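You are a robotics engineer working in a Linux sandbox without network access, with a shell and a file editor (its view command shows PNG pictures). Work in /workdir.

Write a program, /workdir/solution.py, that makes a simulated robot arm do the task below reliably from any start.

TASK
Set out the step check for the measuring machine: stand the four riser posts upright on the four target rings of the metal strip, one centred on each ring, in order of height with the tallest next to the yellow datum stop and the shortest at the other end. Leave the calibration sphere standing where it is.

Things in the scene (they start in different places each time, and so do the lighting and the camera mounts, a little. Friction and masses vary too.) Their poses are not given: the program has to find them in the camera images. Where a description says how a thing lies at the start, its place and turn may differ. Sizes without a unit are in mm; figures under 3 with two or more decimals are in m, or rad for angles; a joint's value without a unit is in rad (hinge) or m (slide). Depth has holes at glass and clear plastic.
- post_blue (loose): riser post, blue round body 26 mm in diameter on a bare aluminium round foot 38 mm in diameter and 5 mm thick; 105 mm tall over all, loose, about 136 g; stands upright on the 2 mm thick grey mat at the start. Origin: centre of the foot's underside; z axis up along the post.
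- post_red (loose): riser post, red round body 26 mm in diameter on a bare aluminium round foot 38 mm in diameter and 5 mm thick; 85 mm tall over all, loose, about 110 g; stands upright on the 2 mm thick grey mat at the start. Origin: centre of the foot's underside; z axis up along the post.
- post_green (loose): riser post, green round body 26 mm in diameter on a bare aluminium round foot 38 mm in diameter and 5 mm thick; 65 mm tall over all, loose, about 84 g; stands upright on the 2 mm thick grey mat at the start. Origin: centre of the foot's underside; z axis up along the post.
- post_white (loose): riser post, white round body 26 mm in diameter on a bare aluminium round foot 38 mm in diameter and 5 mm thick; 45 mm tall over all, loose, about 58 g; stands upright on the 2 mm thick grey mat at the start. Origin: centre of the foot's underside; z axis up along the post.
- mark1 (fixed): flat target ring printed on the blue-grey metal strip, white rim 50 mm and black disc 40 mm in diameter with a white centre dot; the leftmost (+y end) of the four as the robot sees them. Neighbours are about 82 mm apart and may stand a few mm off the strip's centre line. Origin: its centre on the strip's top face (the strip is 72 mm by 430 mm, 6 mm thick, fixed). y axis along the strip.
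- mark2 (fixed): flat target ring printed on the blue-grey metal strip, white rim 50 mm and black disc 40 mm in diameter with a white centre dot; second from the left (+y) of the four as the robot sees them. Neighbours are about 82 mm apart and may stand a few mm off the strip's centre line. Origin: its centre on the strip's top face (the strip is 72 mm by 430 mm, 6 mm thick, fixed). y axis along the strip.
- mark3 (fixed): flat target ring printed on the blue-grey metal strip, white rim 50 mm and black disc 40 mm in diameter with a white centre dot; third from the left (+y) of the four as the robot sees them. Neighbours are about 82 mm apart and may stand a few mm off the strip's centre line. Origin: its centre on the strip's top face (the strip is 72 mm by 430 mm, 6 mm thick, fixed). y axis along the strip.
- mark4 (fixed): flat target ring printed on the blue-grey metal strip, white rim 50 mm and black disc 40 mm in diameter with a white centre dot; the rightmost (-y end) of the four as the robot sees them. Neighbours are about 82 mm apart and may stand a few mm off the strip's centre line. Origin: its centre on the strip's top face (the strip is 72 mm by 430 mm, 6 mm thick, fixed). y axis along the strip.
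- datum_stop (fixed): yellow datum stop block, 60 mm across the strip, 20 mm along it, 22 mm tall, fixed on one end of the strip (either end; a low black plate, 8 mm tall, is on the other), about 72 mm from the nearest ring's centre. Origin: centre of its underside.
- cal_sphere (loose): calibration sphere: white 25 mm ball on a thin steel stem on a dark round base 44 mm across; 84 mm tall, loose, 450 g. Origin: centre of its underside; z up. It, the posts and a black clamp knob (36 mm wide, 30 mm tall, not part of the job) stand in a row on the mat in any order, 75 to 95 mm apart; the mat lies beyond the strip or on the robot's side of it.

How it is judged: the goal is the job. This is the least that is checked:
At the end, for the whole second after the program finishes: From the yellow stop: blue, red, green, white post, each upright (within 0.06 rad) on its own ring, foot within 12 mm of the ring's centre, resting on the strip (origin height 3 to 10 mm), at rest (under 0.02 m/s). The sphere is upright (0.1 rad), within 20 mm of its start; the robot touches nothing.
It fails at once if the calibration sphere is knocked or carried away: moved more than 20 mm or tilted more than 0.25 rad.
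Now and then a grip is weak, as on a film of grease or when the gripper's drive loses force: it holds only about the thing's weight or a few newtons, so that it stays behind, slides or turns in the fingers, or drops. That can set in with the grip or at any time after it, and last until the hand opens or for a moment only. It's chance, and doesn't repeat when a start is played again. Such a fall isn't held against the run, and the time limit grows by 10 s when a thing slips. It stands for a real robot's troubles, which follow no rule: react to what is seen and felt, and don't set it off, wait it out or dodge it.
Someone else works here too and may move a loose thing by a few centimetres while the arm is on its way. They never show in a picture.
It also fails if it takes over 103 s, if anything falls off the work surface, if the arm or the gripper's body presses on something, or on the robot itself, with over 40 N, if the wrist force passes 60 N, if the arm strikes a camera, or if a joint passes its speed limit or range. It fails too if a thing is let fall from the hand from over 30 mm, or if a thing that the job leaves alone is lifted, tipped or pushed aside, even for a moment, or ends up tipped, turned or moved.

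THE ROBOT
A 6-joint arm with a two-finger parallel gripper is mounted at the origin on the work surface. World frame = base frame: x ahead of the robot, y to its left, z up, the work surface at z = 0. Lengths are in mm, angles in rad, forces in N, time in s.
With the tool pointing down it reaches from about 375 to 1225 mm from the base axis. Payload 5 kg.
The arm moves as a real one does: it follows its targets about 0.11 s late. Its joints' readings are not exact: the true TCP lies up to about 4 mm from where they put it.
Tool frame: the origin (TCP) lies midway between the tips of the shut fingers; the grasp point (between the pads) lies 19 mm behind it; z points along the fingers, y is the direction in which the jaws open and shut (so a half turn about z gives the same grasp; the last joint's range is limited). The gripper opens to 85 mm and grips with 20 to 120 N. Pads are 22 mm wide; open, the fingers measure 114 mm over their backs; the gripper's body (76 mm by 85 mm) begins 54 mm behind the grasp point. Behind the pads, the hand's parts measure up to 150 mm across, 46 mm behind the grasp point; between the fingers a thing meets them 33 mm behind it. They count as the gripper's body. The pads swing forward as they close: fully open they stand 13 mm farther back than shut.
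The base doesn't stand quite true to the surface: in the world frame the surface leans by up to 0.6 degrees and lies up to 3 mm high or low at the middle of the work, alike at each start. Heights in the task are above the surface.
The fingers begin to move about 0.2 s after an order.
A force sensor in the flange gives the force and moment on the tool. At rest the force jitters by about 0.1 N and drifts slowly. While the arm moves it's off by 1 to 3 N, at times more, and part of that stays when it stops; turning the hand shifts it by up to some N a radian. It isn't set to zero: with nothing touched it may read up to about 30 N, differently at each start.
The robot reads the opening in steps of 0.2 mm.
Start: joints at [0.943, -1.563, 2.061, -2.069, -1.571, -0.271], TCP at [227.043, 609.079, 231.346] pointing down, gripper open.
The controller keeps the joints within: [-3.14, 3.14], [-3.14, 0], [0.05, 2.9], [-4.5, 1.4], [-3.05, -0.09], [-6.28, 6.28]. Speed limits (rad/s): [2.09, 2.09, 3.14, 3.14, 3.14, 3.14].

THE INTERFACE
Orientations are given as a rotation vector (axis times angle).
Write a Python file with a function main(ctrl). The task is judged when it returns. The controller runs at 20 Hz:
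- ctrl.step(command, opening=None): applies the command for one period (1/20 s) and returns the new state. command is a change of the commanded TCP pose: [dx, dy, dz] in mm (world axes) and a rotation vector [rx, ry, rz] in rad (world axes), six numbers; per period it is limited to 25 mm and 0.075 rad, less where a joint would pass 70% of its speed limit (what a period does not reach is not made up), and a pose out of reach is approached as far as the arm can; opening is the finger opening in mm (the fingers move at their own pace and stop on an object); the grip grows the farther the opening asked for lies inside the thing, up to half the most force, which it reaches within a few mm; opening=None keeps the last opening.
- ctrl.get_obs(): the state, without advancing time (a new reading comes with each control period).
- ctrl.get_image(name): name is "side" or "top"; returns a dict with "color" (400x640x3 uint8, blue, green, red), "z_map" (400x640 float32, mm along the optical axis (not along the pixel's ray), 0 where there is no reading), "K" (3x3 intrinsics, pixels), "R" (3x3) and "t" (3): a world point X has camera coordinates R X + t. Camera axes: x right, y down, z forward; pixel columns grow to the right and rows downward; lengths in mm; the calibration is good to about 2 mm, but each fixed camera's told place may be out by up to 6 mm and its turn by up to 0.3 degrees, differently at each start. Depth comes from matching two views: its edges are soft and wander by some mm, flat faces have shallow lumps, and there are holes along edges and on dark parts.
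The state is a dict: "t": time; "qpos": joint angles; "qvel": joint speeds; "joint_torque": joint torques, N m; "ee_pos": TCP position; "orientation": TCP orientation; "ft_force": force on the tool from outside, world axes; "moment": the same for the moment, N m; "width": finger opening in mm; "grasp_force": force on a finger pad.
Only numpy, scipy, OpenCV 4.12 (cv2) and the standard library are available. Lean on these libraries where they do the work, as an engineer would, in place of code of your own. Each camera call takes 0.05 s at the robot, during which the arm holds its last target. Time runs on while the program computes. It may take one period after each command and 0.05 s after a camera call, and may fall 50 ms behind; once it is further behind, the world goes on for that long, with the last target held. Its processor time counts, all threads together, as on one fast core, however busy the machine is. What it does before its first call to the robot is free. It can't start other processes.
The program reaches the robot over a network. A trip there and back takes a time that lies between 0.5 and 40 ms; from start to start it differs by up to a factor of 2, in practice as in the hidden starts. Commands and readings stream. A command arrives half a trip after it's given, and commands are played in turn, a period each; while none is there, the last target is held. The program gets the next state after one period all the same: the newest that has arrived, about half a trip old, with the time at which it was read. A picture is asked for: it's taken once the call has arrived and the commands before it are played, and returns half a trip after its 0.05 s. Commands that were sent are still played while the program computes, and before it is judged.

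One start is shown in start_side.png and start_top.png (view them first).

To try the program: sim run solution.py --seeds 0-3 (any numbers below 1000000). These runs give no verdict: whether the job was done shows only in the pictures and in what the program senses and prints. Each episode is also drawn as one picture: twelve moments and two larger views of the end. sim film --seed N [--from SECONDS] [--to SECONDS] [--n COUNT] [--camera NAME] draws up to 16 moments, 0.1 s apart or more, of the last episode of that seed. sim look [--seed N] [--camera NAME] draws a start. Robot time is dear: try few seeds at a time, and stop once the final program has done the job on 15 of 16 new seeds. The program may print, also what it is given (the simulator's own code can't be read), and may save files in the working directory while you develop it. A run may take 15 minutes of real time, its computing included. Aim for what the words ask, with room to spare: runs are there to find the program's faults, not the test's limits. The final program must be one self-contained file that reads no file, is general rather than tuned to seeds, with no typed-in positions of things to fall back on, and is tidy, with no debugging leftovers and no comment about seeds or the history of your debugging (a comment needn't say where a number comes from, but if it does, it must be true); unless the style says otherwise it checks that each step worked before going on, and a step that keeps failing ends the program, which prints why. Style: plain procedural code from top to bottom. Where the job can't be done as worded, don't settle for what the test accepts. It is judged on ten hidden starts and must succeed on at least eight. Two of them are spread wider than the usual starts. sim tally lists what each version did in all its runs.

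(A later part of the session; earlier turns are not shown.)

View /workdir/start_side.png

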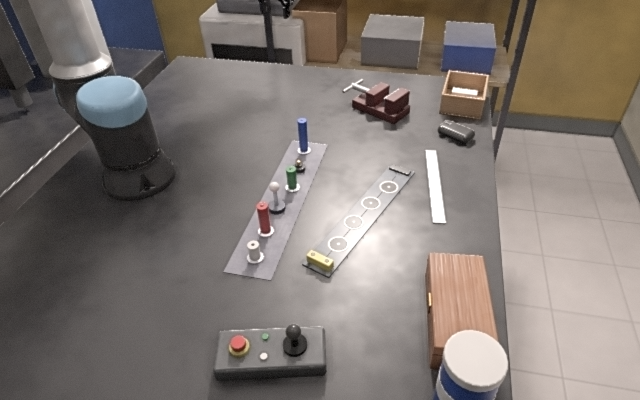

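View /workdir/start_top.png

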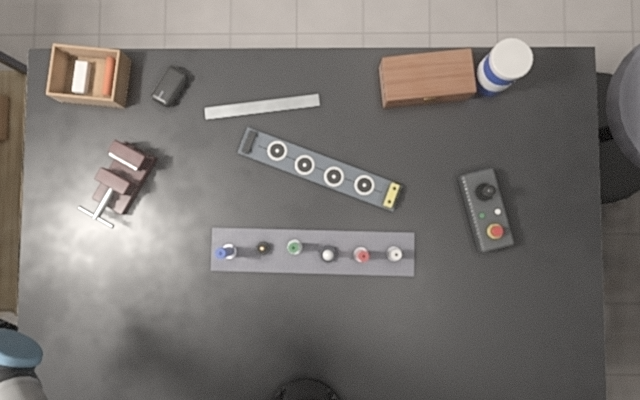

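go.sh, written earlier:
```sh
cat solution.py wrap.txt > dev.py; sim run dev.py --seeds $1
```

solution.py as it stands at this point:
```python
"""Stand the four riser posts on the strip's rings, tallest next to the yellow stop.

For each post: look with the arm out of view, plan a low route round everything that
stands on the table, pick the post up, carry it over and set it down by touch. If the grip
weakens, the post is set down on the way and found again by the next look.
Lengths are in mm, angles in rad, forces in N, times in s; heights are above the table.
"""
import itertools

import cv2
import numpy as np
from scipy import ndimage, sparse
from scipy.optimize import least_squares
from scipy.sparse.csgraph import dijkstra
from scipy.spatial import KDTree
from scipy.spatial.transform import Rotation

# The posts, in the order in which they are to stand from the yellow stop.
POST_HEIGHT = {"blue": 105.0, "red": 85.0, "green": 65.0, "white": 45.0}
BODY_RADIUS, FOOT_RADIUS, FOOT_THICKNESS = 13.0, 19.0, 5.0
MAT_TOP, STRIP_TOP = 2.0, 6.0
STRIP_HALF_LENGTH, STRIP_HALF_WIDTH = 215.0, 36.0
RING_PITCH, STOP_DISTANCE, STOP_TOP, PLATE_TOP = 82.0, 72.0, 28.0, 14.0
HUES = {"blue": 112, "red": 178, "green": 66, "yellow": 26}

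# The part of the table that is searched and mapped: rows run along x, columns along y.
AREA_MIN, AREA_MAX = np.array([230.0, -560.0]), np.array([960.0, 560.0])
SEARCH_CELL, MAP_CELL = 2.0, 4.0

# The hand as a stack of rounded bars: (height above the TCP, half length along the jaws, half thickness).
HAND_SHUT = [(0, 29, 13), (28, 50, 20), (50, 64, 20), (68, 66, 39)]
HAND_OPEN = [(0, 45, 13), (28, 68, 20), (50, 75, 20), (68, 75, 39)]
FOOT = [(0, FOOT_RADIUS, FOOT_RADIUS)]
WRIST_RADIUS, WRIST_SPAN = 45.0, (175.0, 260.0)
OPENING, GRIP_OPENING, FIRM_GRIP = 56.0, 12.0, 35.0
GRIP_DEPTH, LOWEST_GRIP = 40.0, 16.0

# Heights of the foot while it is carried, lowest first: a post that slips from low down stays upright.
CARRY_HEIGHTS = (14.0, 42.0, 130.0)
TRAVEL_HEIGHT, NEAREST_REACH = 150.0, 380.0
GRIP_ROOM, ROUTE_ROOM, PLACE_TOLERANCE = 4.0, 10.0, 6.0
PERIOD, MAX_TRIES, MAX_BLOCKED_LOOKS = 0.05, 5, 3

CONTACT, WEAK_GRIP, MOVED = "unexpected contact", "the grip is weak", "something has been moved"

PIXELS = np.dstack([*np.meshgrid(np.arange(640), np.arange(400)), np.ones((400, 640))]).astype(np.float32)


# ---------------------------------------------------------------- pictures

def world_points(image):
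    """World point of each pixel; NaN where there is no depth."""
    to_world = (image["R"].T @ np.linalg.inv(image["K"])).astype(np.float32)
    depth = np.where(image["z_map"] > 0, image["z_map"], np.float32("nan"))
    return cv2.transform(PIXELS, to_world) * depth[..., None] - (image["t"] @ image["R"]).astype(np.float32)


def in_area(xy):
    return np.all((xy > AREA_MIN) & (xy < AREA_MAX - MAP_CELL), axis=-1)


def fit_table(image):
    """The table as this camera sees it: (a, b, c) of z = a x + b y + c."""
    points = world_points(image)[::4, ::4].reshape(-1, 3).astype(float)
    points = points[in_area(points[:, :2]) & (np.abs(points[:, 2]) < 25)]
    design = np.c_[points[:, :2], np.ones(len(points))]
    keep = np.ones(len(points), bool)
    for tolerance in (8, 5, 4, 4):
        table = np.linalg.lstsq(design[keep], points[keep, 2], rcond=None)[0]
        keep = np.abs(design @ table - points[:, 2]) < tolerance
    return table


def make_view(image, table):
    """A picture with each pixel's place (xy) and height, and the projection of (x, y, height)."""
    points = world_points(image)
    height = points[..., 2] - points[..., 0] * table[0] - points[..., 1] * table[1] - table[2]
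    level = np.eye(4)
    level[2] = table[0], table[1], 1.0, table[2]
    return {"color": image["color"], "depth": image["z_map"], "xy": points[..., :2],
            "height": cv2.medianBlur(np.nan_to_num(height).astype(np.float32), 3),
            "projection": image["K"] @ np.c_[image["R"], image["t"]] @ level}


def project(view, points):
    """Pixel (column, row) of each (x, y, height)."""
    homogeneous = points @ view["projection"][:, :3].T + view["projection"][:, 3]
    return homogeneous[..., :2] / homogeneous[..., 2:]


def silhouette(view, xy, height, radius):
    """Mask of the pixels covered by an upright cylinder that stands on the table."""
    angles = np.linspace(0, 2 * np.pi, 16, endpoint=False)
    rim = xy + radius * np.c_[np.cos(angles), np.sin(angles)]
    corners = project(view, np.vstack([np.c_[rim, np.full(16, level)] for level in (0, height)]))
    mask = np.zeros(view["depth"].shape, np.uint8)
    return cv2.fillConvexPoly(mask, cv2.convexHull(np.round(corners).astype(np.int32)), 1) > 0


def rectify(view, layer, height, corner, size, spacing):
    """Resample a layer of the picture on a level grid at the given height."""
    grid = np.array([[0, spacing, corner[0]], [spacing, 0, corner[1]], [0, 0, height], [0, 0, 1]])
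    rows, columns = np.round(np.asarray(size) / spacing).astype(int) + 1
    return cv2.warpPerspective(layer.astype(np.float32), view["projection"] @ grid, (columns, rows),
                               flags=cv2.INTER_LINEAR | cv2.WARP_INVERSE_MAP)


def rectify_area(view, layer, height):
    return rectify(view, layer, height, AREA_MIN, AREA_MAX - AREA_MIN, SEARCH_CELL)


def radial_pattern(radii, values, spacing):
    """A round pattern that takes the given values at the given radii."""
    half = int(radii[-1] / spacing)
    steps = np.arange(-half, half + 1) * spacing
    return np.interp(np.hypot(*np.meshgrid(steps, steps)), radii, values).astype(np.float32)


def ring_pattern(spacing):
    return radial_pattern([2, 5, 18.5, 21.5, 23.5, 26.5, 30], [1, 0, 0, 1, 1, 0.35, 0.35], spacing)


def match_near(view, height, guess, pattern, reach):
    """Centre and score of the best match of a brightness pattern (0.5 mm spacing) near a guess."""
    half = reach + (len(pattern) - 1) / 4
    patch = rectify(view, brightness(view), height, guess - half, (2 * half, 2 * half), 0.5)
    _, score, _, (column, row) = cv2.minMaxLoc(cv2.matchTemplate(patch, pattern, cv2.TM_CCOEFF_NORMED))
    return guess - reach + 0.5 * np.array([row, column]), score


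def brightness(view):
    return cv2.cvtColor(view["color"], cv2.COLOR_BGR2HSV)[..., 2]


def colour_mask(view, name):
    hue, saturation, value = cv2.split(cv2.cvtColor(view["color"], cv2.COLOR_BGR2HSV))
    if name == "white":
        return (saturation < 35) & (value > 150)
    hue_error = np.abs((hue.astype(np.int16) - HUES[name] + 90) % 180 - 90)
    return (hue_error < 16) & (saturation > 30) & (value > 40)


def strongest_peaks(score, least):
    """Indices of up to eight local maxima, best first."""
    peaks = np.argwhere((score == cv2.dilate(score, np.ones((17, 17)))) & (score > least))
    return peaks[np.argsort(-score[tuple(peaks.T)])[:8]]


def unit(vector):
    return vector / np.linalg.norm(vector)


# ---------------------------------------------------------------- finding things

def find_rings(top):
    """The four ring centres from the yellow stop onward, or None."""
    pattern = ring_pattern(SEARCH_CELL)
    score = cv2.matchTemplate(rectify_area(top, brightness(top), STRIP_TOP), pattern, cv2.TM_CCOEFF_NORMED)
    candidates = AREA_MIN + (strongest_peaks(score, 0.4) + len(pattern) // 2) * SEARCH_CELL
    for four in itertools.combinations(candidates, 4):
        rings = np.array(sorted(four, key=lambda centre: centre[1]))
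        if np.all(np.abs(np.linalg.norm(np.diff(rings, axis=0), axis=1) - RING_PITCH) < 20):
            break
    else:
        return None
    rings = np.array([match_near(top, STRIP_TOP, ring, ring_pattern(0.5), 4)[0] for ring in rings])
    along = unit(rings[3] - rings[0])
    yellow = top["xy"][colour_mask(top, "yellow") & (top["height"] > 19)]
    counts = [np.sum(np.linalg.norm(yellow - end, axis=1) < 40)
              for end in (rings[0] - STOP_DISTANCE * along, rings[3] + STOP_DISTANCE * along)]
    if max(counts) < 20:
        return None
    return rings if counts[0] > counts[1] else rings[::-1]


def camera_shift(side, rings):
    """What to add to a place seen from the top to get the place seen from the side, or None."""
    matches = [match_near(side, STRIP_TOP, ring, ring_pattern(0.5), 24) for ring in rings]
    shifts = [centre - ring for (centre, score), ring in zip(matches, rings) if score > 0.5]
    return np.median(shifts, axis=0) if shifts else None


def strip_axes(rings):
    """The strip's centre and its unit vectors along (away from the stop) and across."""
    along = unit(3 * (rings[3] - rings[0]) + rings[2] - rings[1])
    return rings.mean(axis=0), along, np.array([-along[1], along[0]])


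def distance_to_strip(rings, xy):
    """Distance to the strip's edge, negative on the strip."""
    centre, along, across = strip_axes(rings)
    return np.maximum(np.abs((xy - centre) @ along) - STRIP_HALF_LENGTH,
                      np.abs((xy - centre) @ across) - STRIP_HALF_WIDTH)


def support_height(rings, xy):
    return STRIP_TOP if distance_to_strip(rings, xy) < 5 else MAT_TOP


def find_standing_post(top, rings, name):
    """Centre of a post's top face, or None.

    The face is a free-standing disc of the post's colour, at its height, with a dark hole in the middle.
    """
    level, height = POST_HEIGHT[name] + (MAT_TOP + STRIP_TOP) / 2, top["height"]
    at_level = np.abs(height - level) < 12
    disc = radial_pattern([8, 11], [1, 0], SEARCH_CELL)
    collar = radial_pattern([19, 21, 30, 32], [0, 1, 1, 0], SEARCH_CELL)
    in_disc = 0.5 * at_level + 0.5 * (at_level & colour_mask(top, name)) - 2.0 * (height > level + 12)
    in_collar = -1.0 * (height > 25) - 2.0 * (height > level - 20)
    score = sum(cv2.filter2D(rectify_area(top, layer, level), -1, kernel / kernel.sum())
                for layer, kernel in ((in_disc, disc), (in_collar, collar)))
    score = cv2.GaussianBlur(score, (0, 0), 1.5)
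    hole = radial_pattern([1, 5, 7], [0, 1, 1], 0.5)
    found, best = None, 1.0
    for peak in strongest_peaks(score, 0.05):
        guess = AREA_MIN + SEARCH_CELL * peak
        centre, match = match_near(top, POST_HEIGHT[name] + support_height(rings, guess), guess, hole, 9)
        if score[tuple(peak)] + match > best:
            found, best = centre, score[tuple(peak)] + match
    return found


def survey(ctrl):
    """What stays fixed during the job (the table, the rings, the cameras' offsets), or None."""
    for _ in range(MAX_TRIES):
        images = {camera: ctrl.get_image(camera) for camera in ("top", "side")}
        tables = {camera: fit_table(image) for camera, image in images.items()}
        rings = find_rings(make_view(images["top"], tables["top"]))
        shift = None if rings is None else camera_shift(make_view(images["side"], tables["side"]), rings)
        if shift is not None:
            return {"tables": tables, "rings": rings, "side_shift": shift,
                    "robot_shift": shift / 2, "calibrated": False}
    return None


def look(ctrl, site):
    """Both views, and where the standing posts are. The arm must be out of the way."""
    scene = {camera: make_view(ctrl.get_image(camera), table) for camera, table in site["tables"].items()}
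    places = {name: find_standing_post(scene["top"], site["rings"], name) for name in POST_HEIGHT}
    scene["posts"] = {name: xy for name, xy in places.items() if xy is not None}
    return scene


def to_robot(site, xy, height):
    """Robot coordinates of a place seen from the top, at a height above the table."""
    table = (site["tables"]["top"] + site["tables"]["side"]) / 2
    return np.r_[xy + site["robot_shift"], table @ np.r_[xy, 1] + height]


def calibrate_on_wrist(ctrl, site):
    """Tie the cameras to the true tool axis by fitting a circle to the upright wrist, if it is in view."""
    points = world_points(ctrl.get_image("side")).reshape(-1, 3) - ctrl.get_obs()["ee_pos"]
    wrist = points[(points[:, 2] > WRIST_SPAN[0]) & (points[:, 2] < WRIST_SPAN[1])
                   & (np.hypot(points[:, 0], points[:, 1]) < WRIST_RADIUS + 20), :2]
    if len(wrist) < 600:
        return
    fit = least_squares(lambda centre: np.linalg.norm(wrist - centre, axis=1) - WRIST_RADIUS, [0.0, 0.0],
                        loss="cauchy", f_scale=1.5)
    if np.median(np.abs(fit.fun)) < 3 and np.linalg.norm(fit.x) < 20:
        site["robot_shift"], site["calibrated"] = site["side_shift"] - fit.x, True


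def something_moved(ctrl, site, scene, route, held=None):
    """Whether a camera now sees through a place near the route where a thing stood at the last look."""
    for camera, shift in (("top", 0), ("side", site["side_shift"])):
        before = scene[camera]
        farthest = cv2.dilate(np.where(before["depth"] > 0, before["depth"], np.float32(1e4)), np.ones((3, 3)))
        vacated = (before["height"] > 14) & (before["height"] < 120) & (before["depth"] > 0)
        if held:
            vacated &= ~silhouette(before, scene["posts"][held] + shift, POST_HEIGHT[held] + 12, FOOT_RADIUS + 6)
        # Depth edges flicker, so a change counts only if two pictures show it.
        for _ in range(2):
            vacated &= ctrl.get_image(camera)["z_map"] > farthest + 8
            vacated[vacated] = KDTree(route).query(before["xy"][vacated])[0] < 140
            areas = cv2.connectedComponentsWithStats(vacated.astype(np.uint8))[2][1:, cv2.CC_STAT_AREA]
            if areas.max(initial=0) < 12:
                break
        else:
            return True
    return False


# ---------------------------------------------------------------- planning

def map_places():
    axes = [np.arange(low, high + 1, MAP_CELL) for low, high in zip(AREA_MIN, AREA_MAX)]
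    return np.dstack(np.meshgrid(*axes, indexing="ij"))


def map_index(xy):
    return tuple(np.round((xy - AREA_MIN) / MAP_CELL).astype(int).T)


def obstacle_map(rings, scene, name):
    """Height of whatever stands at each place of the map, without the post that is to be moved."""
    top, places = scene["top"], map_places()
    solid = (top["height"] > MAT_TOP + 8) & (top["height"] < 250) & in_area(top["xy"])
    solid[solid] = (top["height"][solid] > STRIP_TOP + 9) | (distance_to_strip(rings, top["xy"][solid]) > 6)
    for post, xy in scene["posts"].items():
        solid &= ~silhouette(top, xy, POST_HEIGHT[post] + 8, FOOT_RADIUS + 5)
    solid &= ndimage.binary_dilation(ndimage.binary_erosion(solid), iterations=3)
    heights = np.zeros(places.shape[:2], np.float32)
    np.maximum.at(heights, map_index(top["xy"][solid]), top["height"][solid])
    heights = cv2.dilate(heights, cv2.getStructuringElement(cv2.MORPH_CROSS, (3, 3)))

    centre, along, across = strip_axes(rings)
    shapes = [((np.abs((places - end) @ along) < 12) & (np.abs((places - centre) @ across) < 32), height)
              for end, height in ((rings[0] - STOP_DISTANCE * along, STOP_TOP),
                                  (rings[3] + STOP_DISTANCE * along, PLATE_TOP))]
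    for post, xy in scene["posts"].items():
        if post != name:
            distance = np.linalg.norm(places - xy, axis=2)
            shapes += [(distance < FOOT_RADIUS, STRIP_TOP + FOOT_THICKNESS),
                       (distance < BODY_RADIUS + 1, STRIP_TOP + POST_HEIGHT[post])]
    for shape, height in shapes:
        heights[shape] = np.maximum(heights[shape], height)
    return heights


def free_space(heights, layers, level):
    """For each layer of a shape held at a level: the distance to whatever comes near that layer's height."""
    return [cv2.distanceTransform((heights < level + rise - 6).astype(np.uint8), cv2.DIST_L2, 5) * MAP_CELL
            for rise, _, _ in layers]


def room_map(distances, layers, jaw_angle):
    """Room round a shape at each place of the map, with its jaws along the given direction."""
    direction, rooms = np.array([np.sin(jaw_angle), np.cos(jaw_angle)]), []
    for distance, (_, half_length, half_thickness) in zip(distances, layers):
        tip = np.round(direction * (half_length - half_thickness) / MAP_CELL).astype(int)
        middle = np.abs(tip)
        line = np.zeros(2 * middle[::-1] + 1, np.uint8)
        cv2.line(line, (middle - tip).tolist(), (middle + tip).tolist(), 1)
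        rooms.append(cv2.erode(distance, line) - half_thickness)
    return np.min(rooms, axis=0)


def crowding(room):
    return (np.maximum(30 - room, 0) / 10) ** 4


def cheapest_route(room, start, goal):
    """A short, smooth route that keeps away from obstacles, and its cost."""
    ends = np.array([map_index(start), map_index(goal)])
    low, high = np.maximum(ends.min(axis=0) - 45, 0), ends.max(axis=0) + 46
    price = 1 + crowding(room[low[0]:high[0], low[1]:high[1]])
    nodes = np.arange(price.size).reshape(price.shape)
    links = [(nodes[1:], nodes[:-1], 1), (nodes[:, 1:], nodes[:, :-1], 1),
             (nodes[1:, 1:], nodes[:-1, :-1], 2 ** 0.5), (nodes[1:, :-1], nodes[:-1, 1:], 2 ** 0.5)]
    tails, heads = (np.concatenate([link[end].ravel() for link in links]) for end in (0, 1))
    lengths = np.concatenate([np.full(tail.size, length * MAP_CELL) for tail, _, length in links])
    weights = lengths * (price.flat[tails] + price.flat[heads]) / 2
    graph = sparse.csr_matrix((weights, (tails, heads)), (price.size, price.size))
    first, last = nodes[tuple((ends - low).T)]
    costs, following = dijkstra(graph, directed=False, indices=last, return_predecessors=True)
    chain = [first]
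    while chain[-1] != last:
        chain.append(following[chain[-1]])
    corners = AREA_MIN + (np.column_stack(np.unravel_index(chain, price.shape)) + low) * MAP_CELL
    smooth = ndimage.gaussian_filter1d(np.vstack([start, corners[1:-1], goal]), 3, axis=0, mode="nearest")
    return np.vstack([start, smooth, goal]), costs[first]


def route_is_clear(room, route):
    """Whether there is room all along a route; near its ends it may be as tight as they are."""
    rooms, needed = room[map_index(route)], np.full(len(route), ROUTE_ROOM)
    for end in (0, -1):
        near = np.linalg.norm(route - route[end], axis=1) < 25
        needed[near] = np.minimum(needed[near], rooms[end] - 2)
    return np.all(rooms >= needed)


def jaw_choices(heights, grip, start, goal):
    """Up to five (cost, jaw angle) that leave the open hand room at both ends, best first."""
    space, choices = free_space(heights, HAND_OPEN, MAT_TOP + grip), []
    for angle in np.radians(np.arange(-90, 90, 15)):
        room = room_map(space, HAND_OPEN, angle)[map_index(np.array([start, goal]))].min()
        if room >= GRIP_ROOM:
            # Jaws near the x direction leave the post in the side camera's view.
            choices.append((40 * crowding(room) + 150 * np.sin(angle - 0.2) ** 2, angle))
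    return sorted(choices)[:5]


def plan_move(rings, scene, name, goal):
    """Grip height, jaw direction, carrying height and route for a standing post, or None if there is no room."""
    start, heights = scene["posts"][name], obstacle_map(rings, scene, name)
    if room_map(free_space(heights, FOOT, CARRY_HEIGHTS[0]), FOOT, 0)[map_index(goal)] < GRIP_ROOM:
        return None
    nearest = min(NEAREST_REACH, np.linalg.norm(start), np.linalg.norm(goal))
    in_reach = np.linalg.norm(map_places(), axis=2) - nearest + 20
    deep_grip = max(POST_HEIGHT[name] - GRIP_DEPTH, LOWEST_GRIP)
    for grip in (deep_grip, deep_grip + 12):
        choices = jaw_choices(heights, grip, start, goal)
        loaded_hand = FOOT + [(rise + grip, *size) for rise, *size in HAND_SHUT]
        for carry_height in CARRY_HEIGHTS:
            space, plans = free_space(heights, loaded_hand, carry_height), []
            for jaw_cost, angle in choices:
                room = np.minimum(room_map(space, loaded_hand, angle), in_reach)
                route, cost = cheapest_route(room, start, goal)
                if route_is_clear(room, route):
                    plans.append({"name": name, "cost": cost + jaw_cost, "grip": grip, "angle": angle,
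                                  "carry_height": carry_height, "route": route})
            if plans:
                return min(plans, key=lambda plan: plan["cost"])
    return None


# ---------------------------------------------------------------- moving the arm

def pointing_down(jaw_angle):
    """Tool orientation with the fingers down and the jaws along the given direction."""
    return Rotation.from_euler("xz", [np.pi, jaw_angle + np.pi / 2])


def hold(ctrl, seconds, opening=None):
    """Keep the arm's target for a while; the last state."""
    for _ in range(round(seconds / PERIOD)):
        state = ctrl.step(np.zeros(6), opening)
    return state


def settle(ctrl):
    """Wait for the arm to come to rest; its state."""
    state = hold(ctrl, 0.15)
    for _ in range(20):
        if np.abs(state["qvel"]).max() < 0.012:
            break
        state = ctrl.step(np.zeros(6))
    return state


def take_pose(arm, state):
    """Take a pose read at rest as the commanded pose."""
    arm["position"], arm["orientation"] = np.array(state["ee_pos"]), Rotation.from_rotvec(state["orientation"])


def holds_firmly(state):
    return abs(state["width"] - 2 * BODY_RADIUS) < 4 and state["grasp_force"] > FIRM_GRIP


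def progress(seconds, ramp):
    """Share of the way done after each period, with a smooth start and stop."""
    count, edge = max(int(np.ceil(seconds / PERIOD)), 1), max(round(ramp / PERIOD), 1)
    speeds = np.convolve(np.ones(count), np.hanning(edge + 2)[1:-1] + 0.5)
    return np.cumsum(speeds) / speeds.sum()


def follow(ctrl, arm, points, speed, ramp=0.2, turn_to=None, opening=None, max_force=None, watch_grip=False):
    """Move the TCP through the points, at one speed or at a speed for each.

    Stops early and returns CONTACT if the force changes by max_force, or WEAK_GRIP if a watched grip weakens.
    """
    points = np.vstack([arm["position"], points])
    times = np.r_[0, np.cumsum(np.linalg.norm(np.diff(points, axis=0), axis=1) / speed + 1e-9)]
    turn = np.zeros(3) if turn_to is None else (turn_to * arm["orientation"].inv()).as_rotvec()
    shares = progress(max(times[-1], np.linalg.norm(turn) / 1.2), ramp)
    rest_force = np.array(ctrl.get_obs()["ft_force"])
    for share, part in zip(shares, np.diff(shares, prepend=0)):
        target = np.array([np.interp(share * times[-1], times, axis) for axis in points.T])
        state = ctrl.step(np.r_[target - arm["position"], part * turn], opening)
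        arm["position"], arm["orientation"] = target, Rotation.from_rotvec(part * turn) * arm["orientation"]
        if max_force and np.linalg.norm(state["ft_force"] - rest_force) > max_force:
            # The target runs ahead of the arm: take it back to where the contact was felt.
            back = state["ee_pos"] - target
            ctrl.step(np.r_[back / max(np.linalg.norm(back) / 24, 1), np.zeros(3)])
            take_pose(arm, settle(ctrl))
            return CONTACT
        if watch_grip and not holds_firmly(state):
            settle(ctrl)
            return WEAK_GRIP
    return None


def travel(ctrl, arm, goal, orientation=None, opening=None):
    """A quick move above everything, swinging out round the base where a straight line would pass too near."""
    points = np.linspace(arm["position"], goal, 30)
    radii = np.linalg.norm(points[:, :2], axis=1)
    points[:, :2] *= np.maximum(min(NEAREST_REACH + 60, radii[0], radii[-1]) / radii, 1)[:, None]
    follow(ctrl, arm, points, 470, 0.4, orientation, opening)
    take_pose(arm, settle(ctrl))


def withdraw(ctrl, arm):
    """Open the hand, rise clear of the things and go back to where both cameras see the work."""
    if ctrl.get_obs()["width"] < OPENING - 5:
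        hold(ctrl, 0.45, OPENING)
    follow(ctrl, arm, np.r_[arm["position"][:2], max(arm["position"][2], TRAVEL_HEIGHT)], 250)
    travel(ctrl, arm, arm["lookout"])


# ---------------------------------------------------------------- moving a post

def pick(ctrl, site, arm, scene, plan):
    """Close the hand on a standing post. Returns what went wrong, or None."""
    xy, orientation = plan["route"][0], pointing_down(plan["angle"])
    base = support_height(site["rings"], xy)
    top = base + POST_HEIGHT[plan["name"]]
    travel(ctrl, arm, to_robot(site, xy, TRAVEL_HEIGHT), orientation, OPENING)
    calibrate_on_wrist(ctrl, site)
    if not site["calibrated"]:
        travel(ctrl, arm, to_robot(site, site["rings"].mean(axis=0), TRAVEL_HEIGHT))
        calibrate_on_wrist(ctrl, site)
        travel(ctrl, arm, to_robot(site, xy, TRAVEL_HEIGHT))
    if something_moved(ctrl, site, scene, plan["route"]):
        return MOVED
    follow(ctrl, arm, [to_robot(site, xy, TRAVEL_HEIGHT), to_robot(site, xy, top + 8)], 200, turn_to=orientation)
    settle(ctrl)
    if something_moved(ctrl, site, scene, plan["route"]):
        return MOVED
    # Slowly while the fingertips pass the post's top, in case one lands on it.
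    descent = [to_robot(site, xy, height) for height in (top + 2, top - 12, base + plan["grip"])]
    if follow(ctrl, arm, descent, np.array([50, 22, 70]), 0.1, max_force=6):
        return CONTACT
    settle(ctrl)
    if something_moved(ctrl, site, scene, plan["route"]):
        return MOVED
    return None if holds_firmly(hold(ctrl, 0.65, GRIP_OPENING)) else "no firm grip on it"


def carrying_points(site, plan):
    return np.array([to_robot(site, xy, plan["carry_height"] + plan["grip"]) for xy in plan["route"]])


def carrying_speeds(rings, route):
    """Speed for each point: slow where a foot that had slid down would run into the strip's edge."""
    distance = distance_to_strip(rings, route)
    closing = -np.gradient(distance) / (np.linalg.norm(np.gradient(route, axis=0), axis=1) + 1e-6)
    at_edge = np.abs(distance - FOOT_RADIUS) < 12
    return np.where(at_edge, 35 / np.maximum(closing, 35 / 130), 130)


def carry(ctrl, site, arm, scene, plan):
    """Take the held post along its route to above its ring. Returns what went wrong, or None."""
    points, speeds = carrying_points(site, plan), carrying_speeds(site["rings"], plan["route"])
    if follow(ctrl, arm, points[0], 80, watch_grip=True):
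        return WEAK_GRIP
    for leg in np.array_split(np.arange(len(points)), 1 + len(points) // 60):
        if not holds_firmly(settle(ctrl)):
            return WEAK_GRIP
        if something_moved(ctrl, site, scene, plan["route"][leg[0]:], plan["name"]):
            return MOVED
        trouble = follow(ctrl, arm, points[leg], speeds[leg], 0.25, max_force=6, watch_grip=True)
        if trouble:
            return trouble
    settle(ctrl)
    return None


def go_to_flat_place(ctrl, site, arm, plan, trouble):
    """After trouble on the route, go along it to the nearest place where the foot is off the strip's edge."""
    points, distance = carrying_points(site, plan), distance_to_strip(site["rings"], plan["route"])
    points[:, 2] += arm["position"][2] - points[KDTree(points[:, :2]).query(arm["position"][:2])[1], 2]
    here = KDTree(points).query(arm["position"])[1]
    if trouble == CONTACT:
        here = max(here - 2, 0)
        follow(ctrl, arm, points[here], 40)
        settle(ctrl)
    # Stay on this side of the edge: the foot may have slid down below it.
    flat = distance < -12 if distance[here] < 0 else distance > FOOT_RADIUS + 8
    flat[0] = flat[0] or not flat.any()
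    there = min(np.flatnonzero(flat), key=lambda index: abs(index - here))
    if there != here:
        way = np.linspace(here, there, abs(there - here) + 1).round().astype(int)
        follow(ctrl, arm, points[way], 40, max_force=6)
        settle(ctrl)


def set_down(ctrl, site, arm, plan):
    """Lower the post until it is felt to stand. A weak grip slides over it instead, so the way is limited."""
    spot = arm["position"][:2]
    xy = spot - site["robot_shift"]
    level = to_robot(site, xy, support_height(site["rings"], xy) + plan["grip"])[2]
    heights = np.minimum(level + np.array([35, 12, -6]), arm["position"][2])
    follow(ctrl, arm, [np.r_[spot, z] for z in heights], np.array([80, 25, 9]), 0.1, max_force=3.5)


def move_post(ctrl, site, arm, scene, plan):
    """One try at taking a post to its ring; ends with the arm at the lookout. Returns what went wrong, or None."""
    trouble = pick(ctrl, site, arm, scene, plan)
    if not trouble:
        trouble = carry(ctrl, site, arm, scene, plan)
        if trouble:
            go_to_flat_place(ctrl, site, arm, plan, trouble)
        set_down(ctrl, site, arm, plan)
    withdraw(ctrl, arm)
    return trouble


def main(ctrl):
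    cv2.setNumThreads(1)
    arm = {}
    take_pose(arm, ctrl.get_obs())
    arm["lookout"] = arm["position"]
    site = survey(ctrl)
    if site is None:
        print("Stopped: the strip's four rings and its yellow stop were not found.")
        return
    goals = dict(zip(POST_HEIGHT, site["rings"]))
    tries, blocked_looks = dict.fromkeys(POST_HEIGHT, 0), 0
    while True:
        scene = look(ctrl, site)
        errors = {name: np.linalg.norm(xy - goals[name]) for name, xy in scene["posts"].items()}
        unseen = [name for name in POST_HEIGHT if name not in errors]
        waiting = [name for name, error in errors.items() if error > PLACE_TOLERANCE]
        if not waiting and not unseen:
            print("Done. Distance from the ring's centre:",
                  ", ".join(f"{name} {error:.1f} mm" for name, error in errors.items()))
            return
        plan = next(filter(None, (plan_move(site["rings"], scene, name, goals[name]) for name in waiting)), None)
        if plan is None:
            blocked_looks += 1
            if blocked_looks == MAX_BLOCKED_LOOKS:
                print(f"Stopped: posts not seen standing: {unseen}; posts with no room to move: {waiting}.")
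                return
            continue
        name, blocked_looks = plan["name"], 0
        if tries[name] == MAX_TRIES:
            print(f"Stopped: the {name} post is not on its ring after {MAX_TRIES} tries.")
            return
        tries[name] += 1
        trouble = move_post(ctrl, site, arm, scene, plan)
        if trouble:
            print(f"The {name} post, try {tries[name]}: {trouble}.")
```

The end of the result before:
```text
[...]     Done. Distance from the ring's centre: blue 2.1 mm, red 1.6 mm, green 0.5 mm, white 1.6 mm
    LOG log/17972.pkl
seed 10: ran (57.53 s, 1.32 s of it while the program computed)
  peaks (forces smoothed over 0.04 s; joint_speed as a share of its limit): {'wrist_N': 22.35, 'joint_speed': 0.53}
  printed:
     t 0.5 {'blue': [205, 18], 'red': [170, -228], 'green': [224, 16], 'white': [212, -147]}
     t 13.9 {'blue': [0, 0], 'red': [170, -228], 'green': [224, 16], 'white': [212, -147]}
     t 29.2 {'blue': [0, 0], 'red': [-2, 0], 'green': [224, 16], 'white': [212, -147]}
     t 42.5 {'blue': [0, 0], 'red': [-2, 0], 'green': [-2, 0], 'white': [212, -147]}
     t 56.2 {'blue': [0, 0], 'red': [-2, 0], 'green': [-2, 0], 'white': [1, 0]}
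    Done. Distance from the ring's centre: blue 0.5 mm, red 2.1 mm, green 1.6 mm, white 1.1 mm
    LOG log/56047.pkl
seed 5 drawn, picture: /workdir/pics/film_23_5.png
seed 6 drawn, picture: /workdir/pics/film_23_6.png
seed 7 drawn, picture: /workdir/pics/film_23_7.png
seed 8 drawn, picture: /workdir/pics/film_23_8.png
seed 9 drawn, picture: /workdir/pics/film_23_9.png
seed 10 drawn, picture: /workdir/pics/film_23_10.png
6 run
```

```bash
cd /workdir; python3 - <<'E'
s=open('solution.py').read()
a=s.index("        if max_force and np.linalg.norm(state"); b=s.index("    return None\n\n\ndef travel")
s=s[:a]+'''        contact = max_force and np.linalg.norm(state["ft_force"] - rest_force) > max_force
        if contact or (watch_grip and not holds_firmly(state)):
            # The target runs ahead of the arm: take it back to where the trouble was felt.
            back = state["ee_pos"] - target
            ctrl.step(np.r_[back / max(np.linalg.norm(back) / 24, 1), np.zeros(3)])
            take_pose(arm, settle(ctrl))
            return CONTACT if contact else WEAK_GRIP
'''+s[b:]
s=s.replace('''    points[:, 2] += arm["position"][2] - points[KDTree(points[:, :2]).query(arm["position"][:2])[1], 2]
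    here = KDTree(points).query(arm["position"])[1]
''','''    here = np.argmin(np.linalg.norm(points[:, :2] - arm["position"][:2], axis=1))
    points[:, 2] += arm["position"][2] - points[here, 2]
''').replace('''    if there != here:
''','''    if trouble == WEAK_GRIP and distance[here] < 0 and np.linalg.norm(points[-1] - points[here]) < 25:
        there = len(points) - 1
    if there != here:
''').replace('''    """After trouble on the route, go along it to the nearest place where the foot is off the strip's edge."""''','''    """After trouble on the route, go along it to the nearest place where the foot can stand, or to a ring close by."""''')
open('solution.py','w').write(s)
E
rm log/*; sh go.sh 100-107
```

```text
seed 100: ran (55.98 s, 1.5 s of it while the program computed)
  peaks (forces smoothed over 0.04 s; joint_speed as a share of its limit): {'wrist_N': 17.14, 'joint_speed': 0.53}
  printed:
     t 0.5 {'blue': [158, -161], 'red': [144, -164], 'green': [136, -246], 'white': [168, 174]}
     t 12.8 {'blue': [-2, 0], 'red': [144, -163], 'green': [136, -246], 'white': [168, 174]}
     t 25.7 {'blue': [-2, -1], 'red': [-2, 0], 'green': [136, -246], 'white': [168, 174]}
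     t 41.4 {'blue': [-2, -1], 'red': [-2, 0], 'green': [-4, -2], 'white': [168, 174]}
     t 54.6 {'blue': [-2, -1], 'red': [-2, -1], 'green': [-4, -2], 'white': [0, 0]}
    Done. Distance from the ring's centre: blue 2.2 mm, red 1.8 mm, green 3.8 mm, white 0.5 mm
    LOG log/42405.pkl
seed 101: ran (59.02 s, 1.51 s of it while the program computed)
  peaks (forces smoothed over 0.04 s; joint_speed as a share of its limit): {'wrist_N': 12.68, 'joint_speed': 0.49}
  printed:
     t 0.6 {'blue': [-160, 112], 'red': [-92, -220], 'green': [-152, 109], 'white': [-88, -299]}
     t 13.4 {'blue': [2, 0], 'red': [-92, -220], 'green': [-152, 109], 'white': [-88, -299]}
     t 29.4 {'blue': [2, 0], 'red': [-1, 0], 'green': [-152, 109], 'white': [-88, -299]}
     t 41.9 {'blue': [2, 0], 'red': [-1, 0], 'green': [2, 1], 'white': [-88, -299]}
     t 57.6 {'blue': [2, 0], 'red': [-1, 0], 'green': [2, 1], 'white': [-1, 0]}
    Done. Distance from the ring's centre: blue 1.6 mm, red 1.1 mm, green 2.7 mm, white 1.1 mm
    LOG log/21230.pkl
seed 102: ran (55.7 s, 1.21 s of it while the program computed)
  peaks (forces smoothed over 0.04 s; joint_speed as a share of its limit): {'wrist_N': 15.66, 'joint_speed': 0.52}
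  printed:
     t 0.5 {'blue': [202, -32], 'red': [236, -194], 'green': [218, -113], 'white': [230, -98]}
     t 13.5 {'blue': [0, -1], 'red': [236, -194], 'green': [218, -114], 'white': [230, -98]}
     t 27.8 {'blue': [0, -1], 'red': [-1, -2], 'green': [218, -113], 'white': [230, -98]}
     t 41.0 {'blue': [0, 0], 'red': [-1, -2], 'green': [-1, -1], 'white': [230, -98]}
     t 54.3 {'blue': [0, 0], 'red': [-1, -2], 'green': [-1, -2], 'white': [0, -2]}
    Done. Distance from the ring's centre: blue 0.7 mm, red 1.8 mm, green 1.8 mm, white 1.6 mm
    LOG log/30681.pkl
seed 103: ran (55.34 s, 1.56 s of it while the program computed)
  peaks (forces smoothed over 0.04 s; joint_speed as a share of its limit): {'wrist_N': 10.73, 'joint_speed': 0.48}
  printed:
     t 0.6 {'blue': [-52, -244], 'red': [-114, -88], 'green': [-161, 69], 'white': [-237, 210]}
     t 14.3 {'blue': [-2, 0], 'red': [-114, -88], 'green': [-161, 70], 'white': [-237, 210]}
     t 26.7 {'blue': [-2, 0], 'red': [0, 0], 'green': [-161, 70], 'white': [-237, 210]}
     t 39.6 {'blue': [-2, 0], 'red': [0, 0], 'green': [0, 0], 'white': [-237, 210]}
     t 53.9 {'blue': [-2, 0], 'red': [0, 0], 'green': [0, 0], 'white': [2, 1]}
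    Done. Distance from the ring's centre: blue 2.0 mm, red 0.5 mm, green 0.5 mm, white 2.2 mm
    LOG log/23195.pkl
seed 104: ran (55.41 s, 1.53 s of it while the program computed)
  peaks (forces smoothed over 0.04 s; joint_speed as a share of its limit): {'wrist_N': 17.44, 'joint_speed': 0.54}
  printed:
     t 0.5 {'blue': [196, -420], 'red': [118, -12], 'green': [178, -182], 'white': [121, 64]}
     t 15.9 {'blue': [-4, -2], 'red': [118, -12], 'green': [178, -182], 'white': [121, 64]}
     t 27.8 {'blue': [-4, -2], 'red': [-2, -1], 'green': [178, -182], 'white': [121, 64]}
     t 41.5 {'blue': [-4, -2], 'red': [-2, -1], 'green': [-2, -2], 'white': [121, 64]}
     t 54.0 {'blue': [-4, -2], 'red': [-2, -1], 'green': [-2, -2], 'white': [-2, -1]}
    Done. Distance from the ring's centre: blue 4.0 mm, red 1.8 mm, green 3.5 mm, white 1.8 mm
    LOG log/43049.pkl
seed 105: ran (56.57 s, 1.62 s of it while the program computed)
  peaks (forces smoothed over 0.04 s; joint_speed as a share of its limit): {'wrist_N': 15.81, 'joint_speed': 0.53}
  printed:
     t 0.5 {'blue': [107, 204], 'red': [126, 292], 'green': [136, -43], 'white': [138, -208]}
     t 13.9 {'blue': [0, 0], 'red': [126, 292], 'green': [136, -43], 'white': [138, -208]}
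     t 28.1 {'blue': [0, 0], 'red': [-2, -1], 'green': [136, -43], 'white': [138, -208]}
     t 41.0 {'blue': [0, 0], 'red': [-2, 0], 'green': [-2, 0], 'white': [138, -208]}
     t 55.1 {'blue': [0, 0], 'red': [-2, -1], 'green': [-2, 0], 'white': [-1, 0]}
    Done. Distance from the ring's centre: blue 0.7 mm, red 1.8 mm, green 2.5 mm, white 1.0 mm
    LOG log/15284.pkl
seed 106: ran (54.66 s, 1.68 s of it while the program computed)
  peaks (forces smoothed over 0.04 s; joint_speed as a share of its limit): {'wrist_N': 11.35, 'joint_speed': 0.49}
  printed:
     t 0.4 {'blue': [-163, -20], 'red': [-242, 129], 'green': [-154, -100], 'white': [-231, 54]}
     t 13.2 {'blue': [0, -1], 'red': [-242, 129], 'green': [-154, -100], 'white': [-230, 54]}
     t 27.1 {'blue': [0, -1], 'red': [0, 0], 'green': [-154, -100], 'white': [-230, 54]}
     t 40.1 {'blue': [0, -1], 'red': [0, 0], 'green': [0, 0], 'white': [-231, 54]}
     t 53.2 {'blue': [0, -1], 'red': [0, 0], 'green': [0, 0], 'white': [1, 0]}
    Done. Distance from the ring's centre: blue 1.0 mm, red 0.5 mm, green 0.7 mm, white 1.1 mm
    LOG log/11809.pkl
seed 107: ran (58.46 s, 1.48 s of it while the program computed)
  peaks (forces smoothed over 0.04 s; joint_speed as a share of its limit): {'wrist_N': 20.53, 'joint_speed': 0.53}
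  printed:
     t 0.4 {'blue': [230, -292], 'red': [196, 118], 'green': [226, -45], 'white': [211, 118]}
     t 15.3 {'blue': [-1, 0], 'red': [196, 118], 'green': [226, -45], 'white': [211, 117]}
     t 28.5 {'blue': [-1, 0], 'red': [2, 0], 'green': [226, -45], 'white': [211, 117]}
     t 42.9 {'blue': [-1, 0], 'red': [2, 0], 'green': [0, 0], 'white': [211, 117]}
     t 57.0 {'blue': [-2, 0], 'red': [2, 0], 'green': [0, 0], 'white': [1, 0]}
    Done. Distance from the ring's centre: blue 1.6 mm, red 2.5 mm, green 0.5 mm, white 1.0 mm
    LOG log/48619.pkl
seed 100 drawn, picture: /workdir/pics/film_31_100.png
seed 101 drawn, picture: /workdir/pics/film_31_101.png
seed 102 drawn, picture: /workdir/pics/film_31_102.png
seed 103 drawn, picture: /workdir/pics/film_31_103.png
seed 104 drawn, picture: /workdir/pics/film_31_104.png
seed 105 drawn, picture: /workdir/pics/film_31_105.png
seed 106 drawn, picture: /workdir/pics/film_31_106.png
seed 107 drawn, picture: /workdir/pics/film_31_107.png
8 run
```

```bash
cd /workdir; sim run solution.py --seeds 108-115
```

```text
seed 108: ran (57.98 s, 1.05 s of it while the program computed)
  peaks (forces smoothed over 0.04 s; joint_speed as a share of its limit): {'wrist_N': 16.91, 'joint_speed': 0.52}
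  printed:
    Done. Distance from the ring's centre: blue 1.5 mm, red 2.5 mm, green 1.6 mm, white 3.8 mm
seed 109: ran (64.21 s, 1.1 s of it while the program computed)
  peaks (forces smoothed over 0.04 s; joint_speed as a share of its limit): {'wrist_N': 12.73, 'joint_speed': 0.52}
  printed:
    The green post, try 1: the grip is weak.
    Done. Distance from the ring's centre: blue 1.6 mm, red 1.0 mm, green 2.1 mm, white 2.5 mm
seed 110: ran (80.03 s, 1.39 s of it while the program computed)
  peaks (forces smoothed over 0.04 s; joint_speed as a share of its limit): {'wrist_N': 13.98, 'joint_speed': 0.53}
  printed:
    The blue post, try 1: the grip is weak.
    The blue post, try 2: the grip is weak.
    Done. Distance from the ring's centre: blue 1.6 mm, red 1.1 mm, green 2.5 mm, white 1.5 mm
seed 111: ran (54.77 s, 0.97 s of it while the program computed)
  peaks (forces smoothed over 0.04 s; joint_speed as a share of its limit): {'wrist_N': 18.8, 'joint_speed': 0.53}
  printed:
    Done. Distance from the ring's centre: blue 2.7 mm, red 1.4 mm, green 3.5 mm, white 2.1 mm
seed 112: ran (61.68 s, 1.08 s of it while the program computed)
  peaks (forces smoothed over 0.04 s; joint_speed as a share of its limit): {'wrist_N': 16.27, 'joint_speed': 0.52}
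  printed:
    Done. Distance from the ring's centre: blue 2.5 mm, red 1.0 mm, green 1.6 mm, white 0.5 mm
seed 113: ran (57.66 s, 1.03 s of it while the program computed)
  peaks (forces smoothed over 0.04 s; joint_speed as a share of its limit): {'wrist_N': 19.1, 'joint_speed': 0.54}
  printed:
    Done. Distance from the ring's centre: blue 0.5 mm, red 1.0 mm, green 1.0 mm, white 2.7 mm
seed 114: ran (74.94 s, 1.39 s of it while the program computed)
  peaks (forces smoothed over 0.04 s; joint_speed as a share of its limit): {'wrist_N': 11.64, 'joint_speed': 0.49}
  printed:
    The white post, try 1: the grip is weak.
    The white post, try 2: no firm grip on it.
    Done. Distance from the ring's centre: blue 0.5 mm, red 0.7 mm, green 2.1 mm, white 2.2 mm
seed 115: ran (61.47 s, 1.07 s of it while the program computed)
  peaks (forces smoothed over 0.04 s; joint_speed as a share of its limit): {'wrist_N': 15.81, 'joint_speed': 0.52}
  printed:
    The blue post, try 1: the grip is weak.
    Done. Distance from the ring's centre: blue 0.5 mm, red 0.0 mm, green 1.1 mm, white 1.0 mm
seed 108 drawn, picture: /workdir/pics/film_39_108.png
seed 109 drawn, picture: /workdir/pics/film_39_109.png
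seed 110 drawn, picture: /workdir/pics/film_39_110.png
seed 111 drawn, picture: /workdir/pics/film_39_111.png
seed 112 drawn, picture: /workdir/pics/film_39_112.png
seed 113 drawn, picture: /workdir/pics/film_39_113.png
seed 114 drawn, picture: /workdir/pics/film_39_114.png
seed 115 drawn, picture: /workdir/pics/film_39_115.png
8 run
```

```bash
cd /workdir; cat > t6.py <<'E'
from solution import *
import glob,pickle
fs=sorted(glob.glob('pics/film_31_1*.png'))+sorted(glob.glob('pics/film_39_1*.png'))
T=[]
for f in fs:
    a=cv2.imread(f); t=np.hstack([a[790:1000,120:440],a[770:980,780:1000]]).copy(); cv2.putText(t,f[-7:-4],(3,14),0,.5,(0,255,255)); T.append(t)
T+= [T[0]*0]*2
cv2.imwrite('z.png',cv2.resize(np.vstack([np.hstack(T[i:i+3]) for i in range(0,18,3)]),None,fx=1.2,fy=1.2))
class C:
    def __init__(s,d): s.d=d
    def get_image(s,n): return s.d[n]
hit=tot=0
for k in sorted(glob.glob('log/*.pkl')):
    im=sum((pickle.load(open(f,'rb')) for f in sorted(glob.glob(k+'.*'))),[])
    c=C({n:i for n,o,i in im[:2]}); site=survey(c); s0=look(c,site); s1=look(C({n:i for n,o,i in im[-2:]}),site)
    # shift of every small non-post thing between first and last look
    t=s0['top']; m=(t['height']>14)&(t['height']<100)&in_area(t['xy'])
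    for n,xy in s0['posts'].items(): m&=~silhouette(t,xy,POST_HEIGHT[n]+8,26)
    _,_,st,cen=cv2.connectedComponentsWithStats(m.astype('u1')); out=[]
    for a,cc in zip(st[1:,4],cen[1:]):
        u=cc.round().astype(int)
        if 40<a<350 and min(np.linalg.norm(t['xy'][u[1],u[0]]-p) for p in s0['posts'].values())<200:
            p=cv2.getRectSubPix(t['color'],(17,17),tuple(u.astype(float))); q=cv2.getRectSubPix(s1['top']['color'],(29,29),tuple(u.astype(float)))
            out.append(tuple(np.array(cv2.minMaxLoc(cv2.matchTemplate(q,p,cv2.TM_CCOEFF_NORMED))[3])-6))
    # synthetic: the reference shows the post 25 mm from where it is in the hover pictures
    looks=[j for j in range(2,len(im)-2) if im[j][1]['ee_pos'][1]>600 and im[j][0]=='top']; res=[]
    for j,n in zip(looks,POST_HEIGHT):
        hover={a:i for a,o,i in im[j+2:j+12] if o['width']>50 and o['ee_pos'][2]<140}
        ref={a:i for a,o,i in im[j:j+2]}; sc=look(C(ref),site); xy=sc['posts'][n]
        first={}
        for a,o,i in im[j+2:j+12]:
            if o['ee_pos'][2]<135 and a not in first: first[a]=i
        for d in ((25,0),(-25,0),(0,25),(0,-25)):
            v=sc['side']; P=np.r_[xy+site['side_shift'],POST_HEIGHT[n]/2]; z=ref['side']['z_map'].copy()
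            mk=silhouette(v,P[:2],POST_HEIGHT[n]+4,16)&(np.linalg.norm(v['xy']-P[:2],axis=2)<25)
            du=(project(v,P+[*d,0])-project(v,P)).round().astype(int); r,cn=np.nonzero(mk)
            new=z[r,cn]+ref['side']['R'][2]@[*d,0]; old=z[r+du[1],cn+du[0]]; z[r+du[1],cn+du[0]]=np.where(old>0,np.minimum(old,new),new)
            s2=dict(sc,side=make_view(dict(ref['side'],z_map=z),site['tables']['side']))
            h=something_moved(C(first),site,s2,np.array([xy])); hit+=h; tot+=1
            if not h: res.append((n,d))
    print(k,[tuple(map(int,o)) for o in out],'missed',res)
print(hit,tot)
E
python3 t6.py; sim tally
```

View /workdir/z.png

```text
log/11809.pkl [(0, 0), (0, 0), (0, 0)] missed [('white', (0, 25))]
log/15284.pkl [(0, 0), (0, 0), (0, 0)] missed [('blue', (0, 25))]
log/21230.pkl [(0, 0), (0, 0), (0, 0)] missed []
log/23195.pkl [(0, 0), (0, 0), (0, 0)] missed []
log/30681.pkl [(0, 0), (0, 0), (0, 0)] missed []
log/42405.pkl [(0, 0), (0, 0), (0, 0)] missed []
log/43049.pkl [(0, 0), (0, 0)] missed []
log/48619.pkl [(0, 0), (0, 0), (0, 0)] missed []
126 128
version 1, cap.py: 8 runs, on seeds 0-7; peak wrist force 0 N, highest fall 0 mm, largest shift of a thing to be left alone 0 mm
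version 2, cap2.py: 1 runs, on seeds 0; peak wrist force 1 N, highest fall 0 mm, largest shift of a thing to be left alone 0 mm
version 3, dev.py: 2 runs, on seeds 0-1; peak wrist force 24 N, highest fall 0 mm, largest shift of a thing to be left alone 0 mm
version 4, dev.py: 6 runs, on seeds 0-5; peak wrist force 52 N, highest fall 0 mm, largest shift of a thing to be left alone 0 mm
version 5, dev.py: 6 runs, on seeds 5-10; peak wrist force 22 N, highest fall 0 mm, largest shift of a thing to be left alone 0 mm
version 6, dev.py: 8 runs, on seeds 100-107; peak wrist force 20 N, highest fall 0 mm, largest shift of a thing to be left alone 0 mm
version 7, solution.py as it stands: 8 runs, on seeds 108-115; peak wrist force 19 N, highest fall 0 mm, largest shift of a thing to be left alone 0 mm
```

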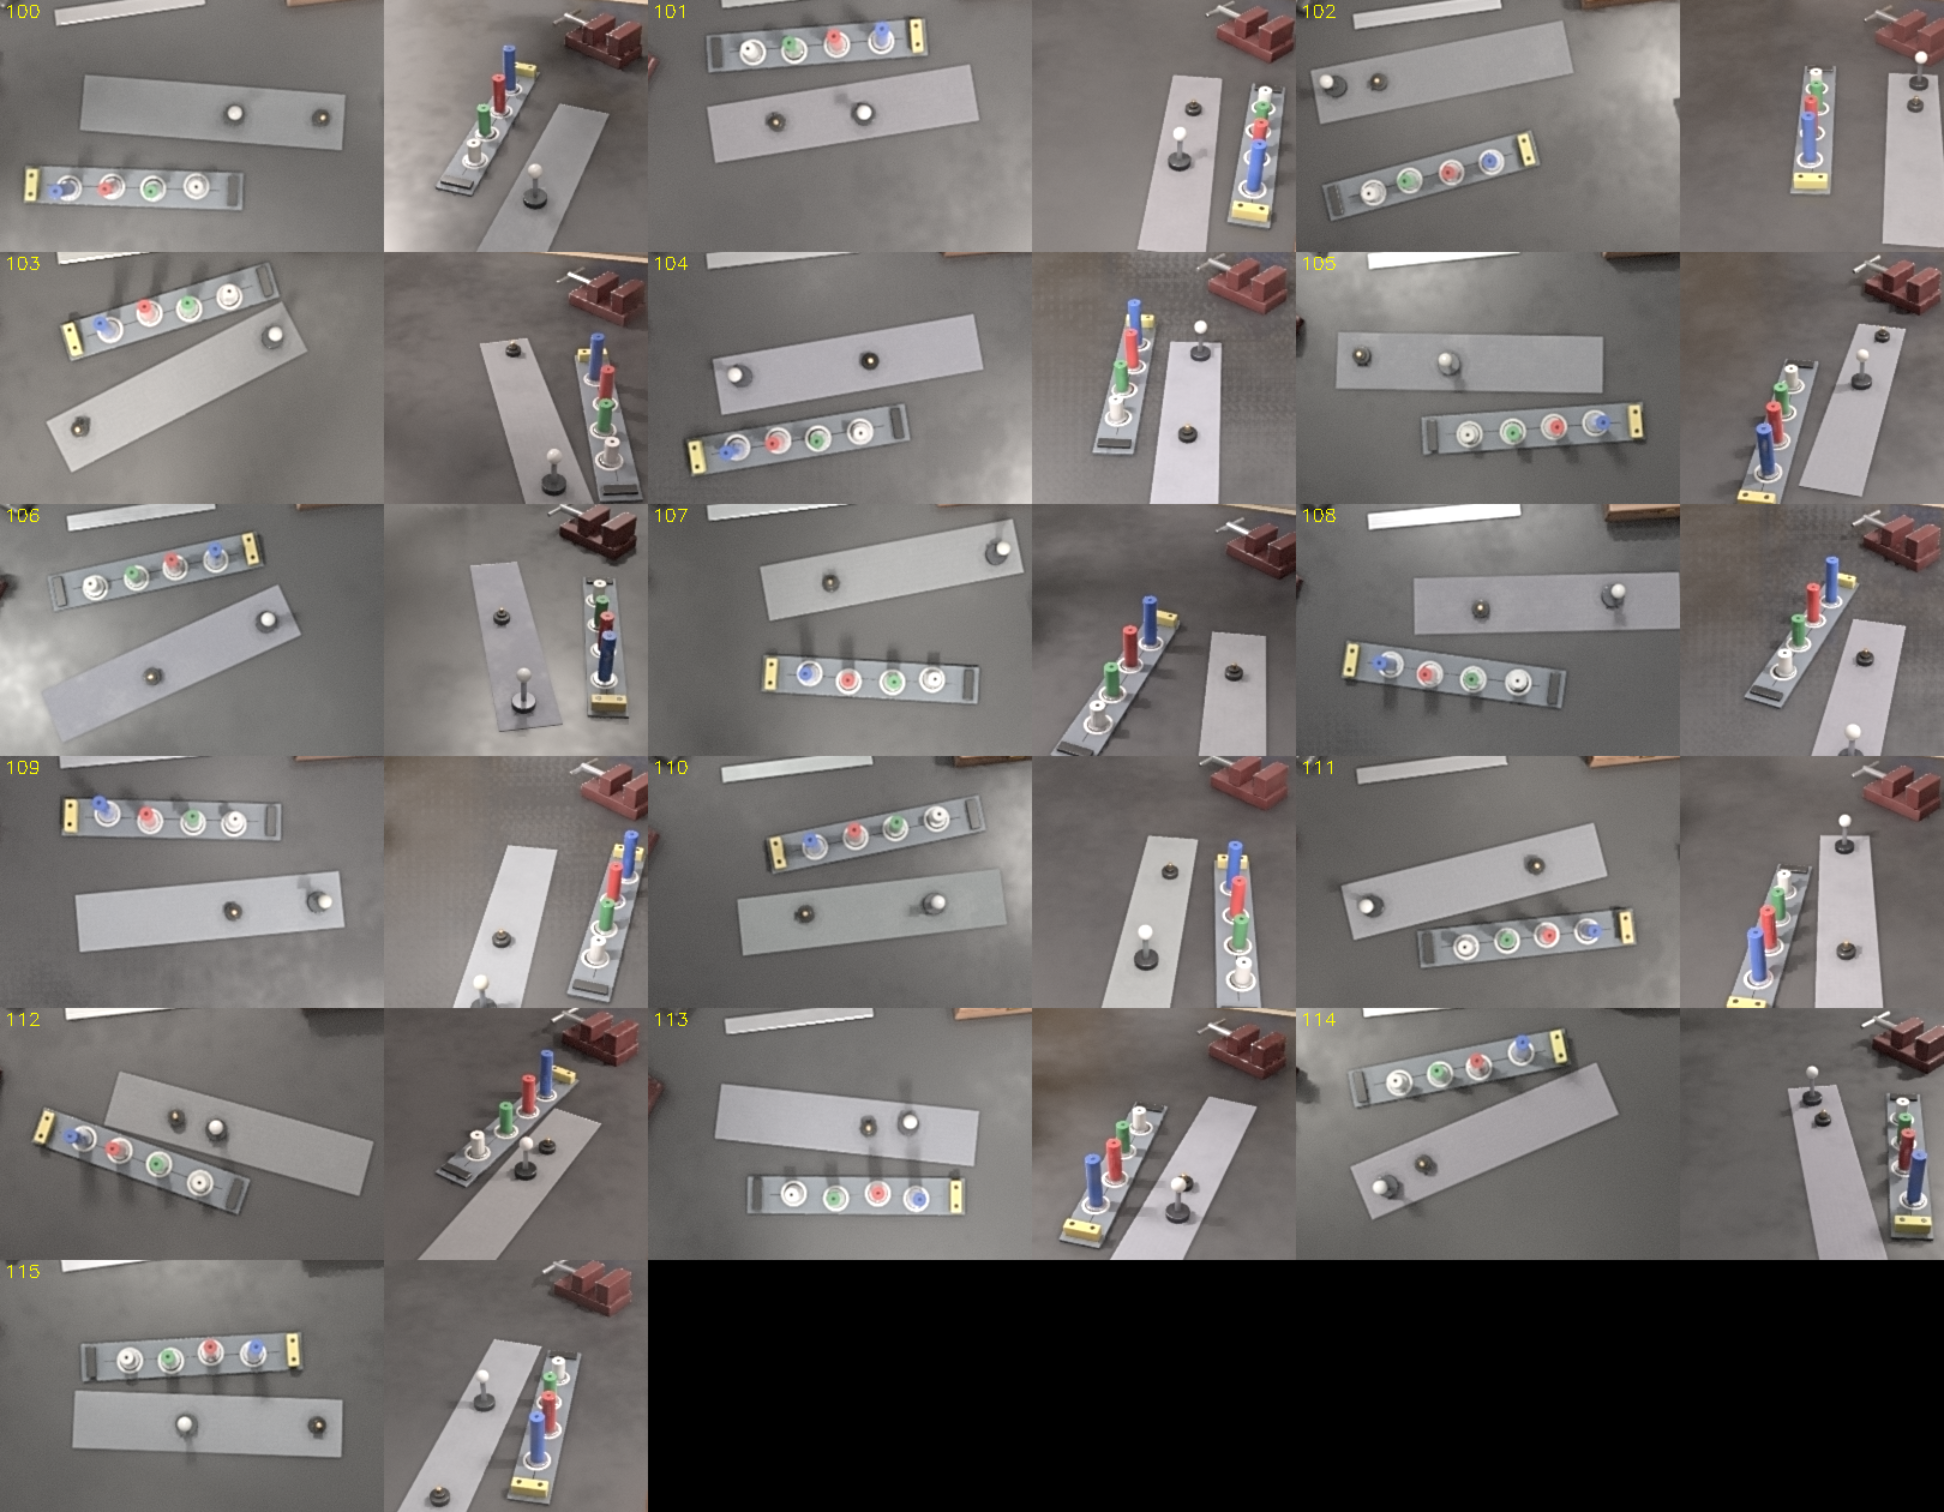

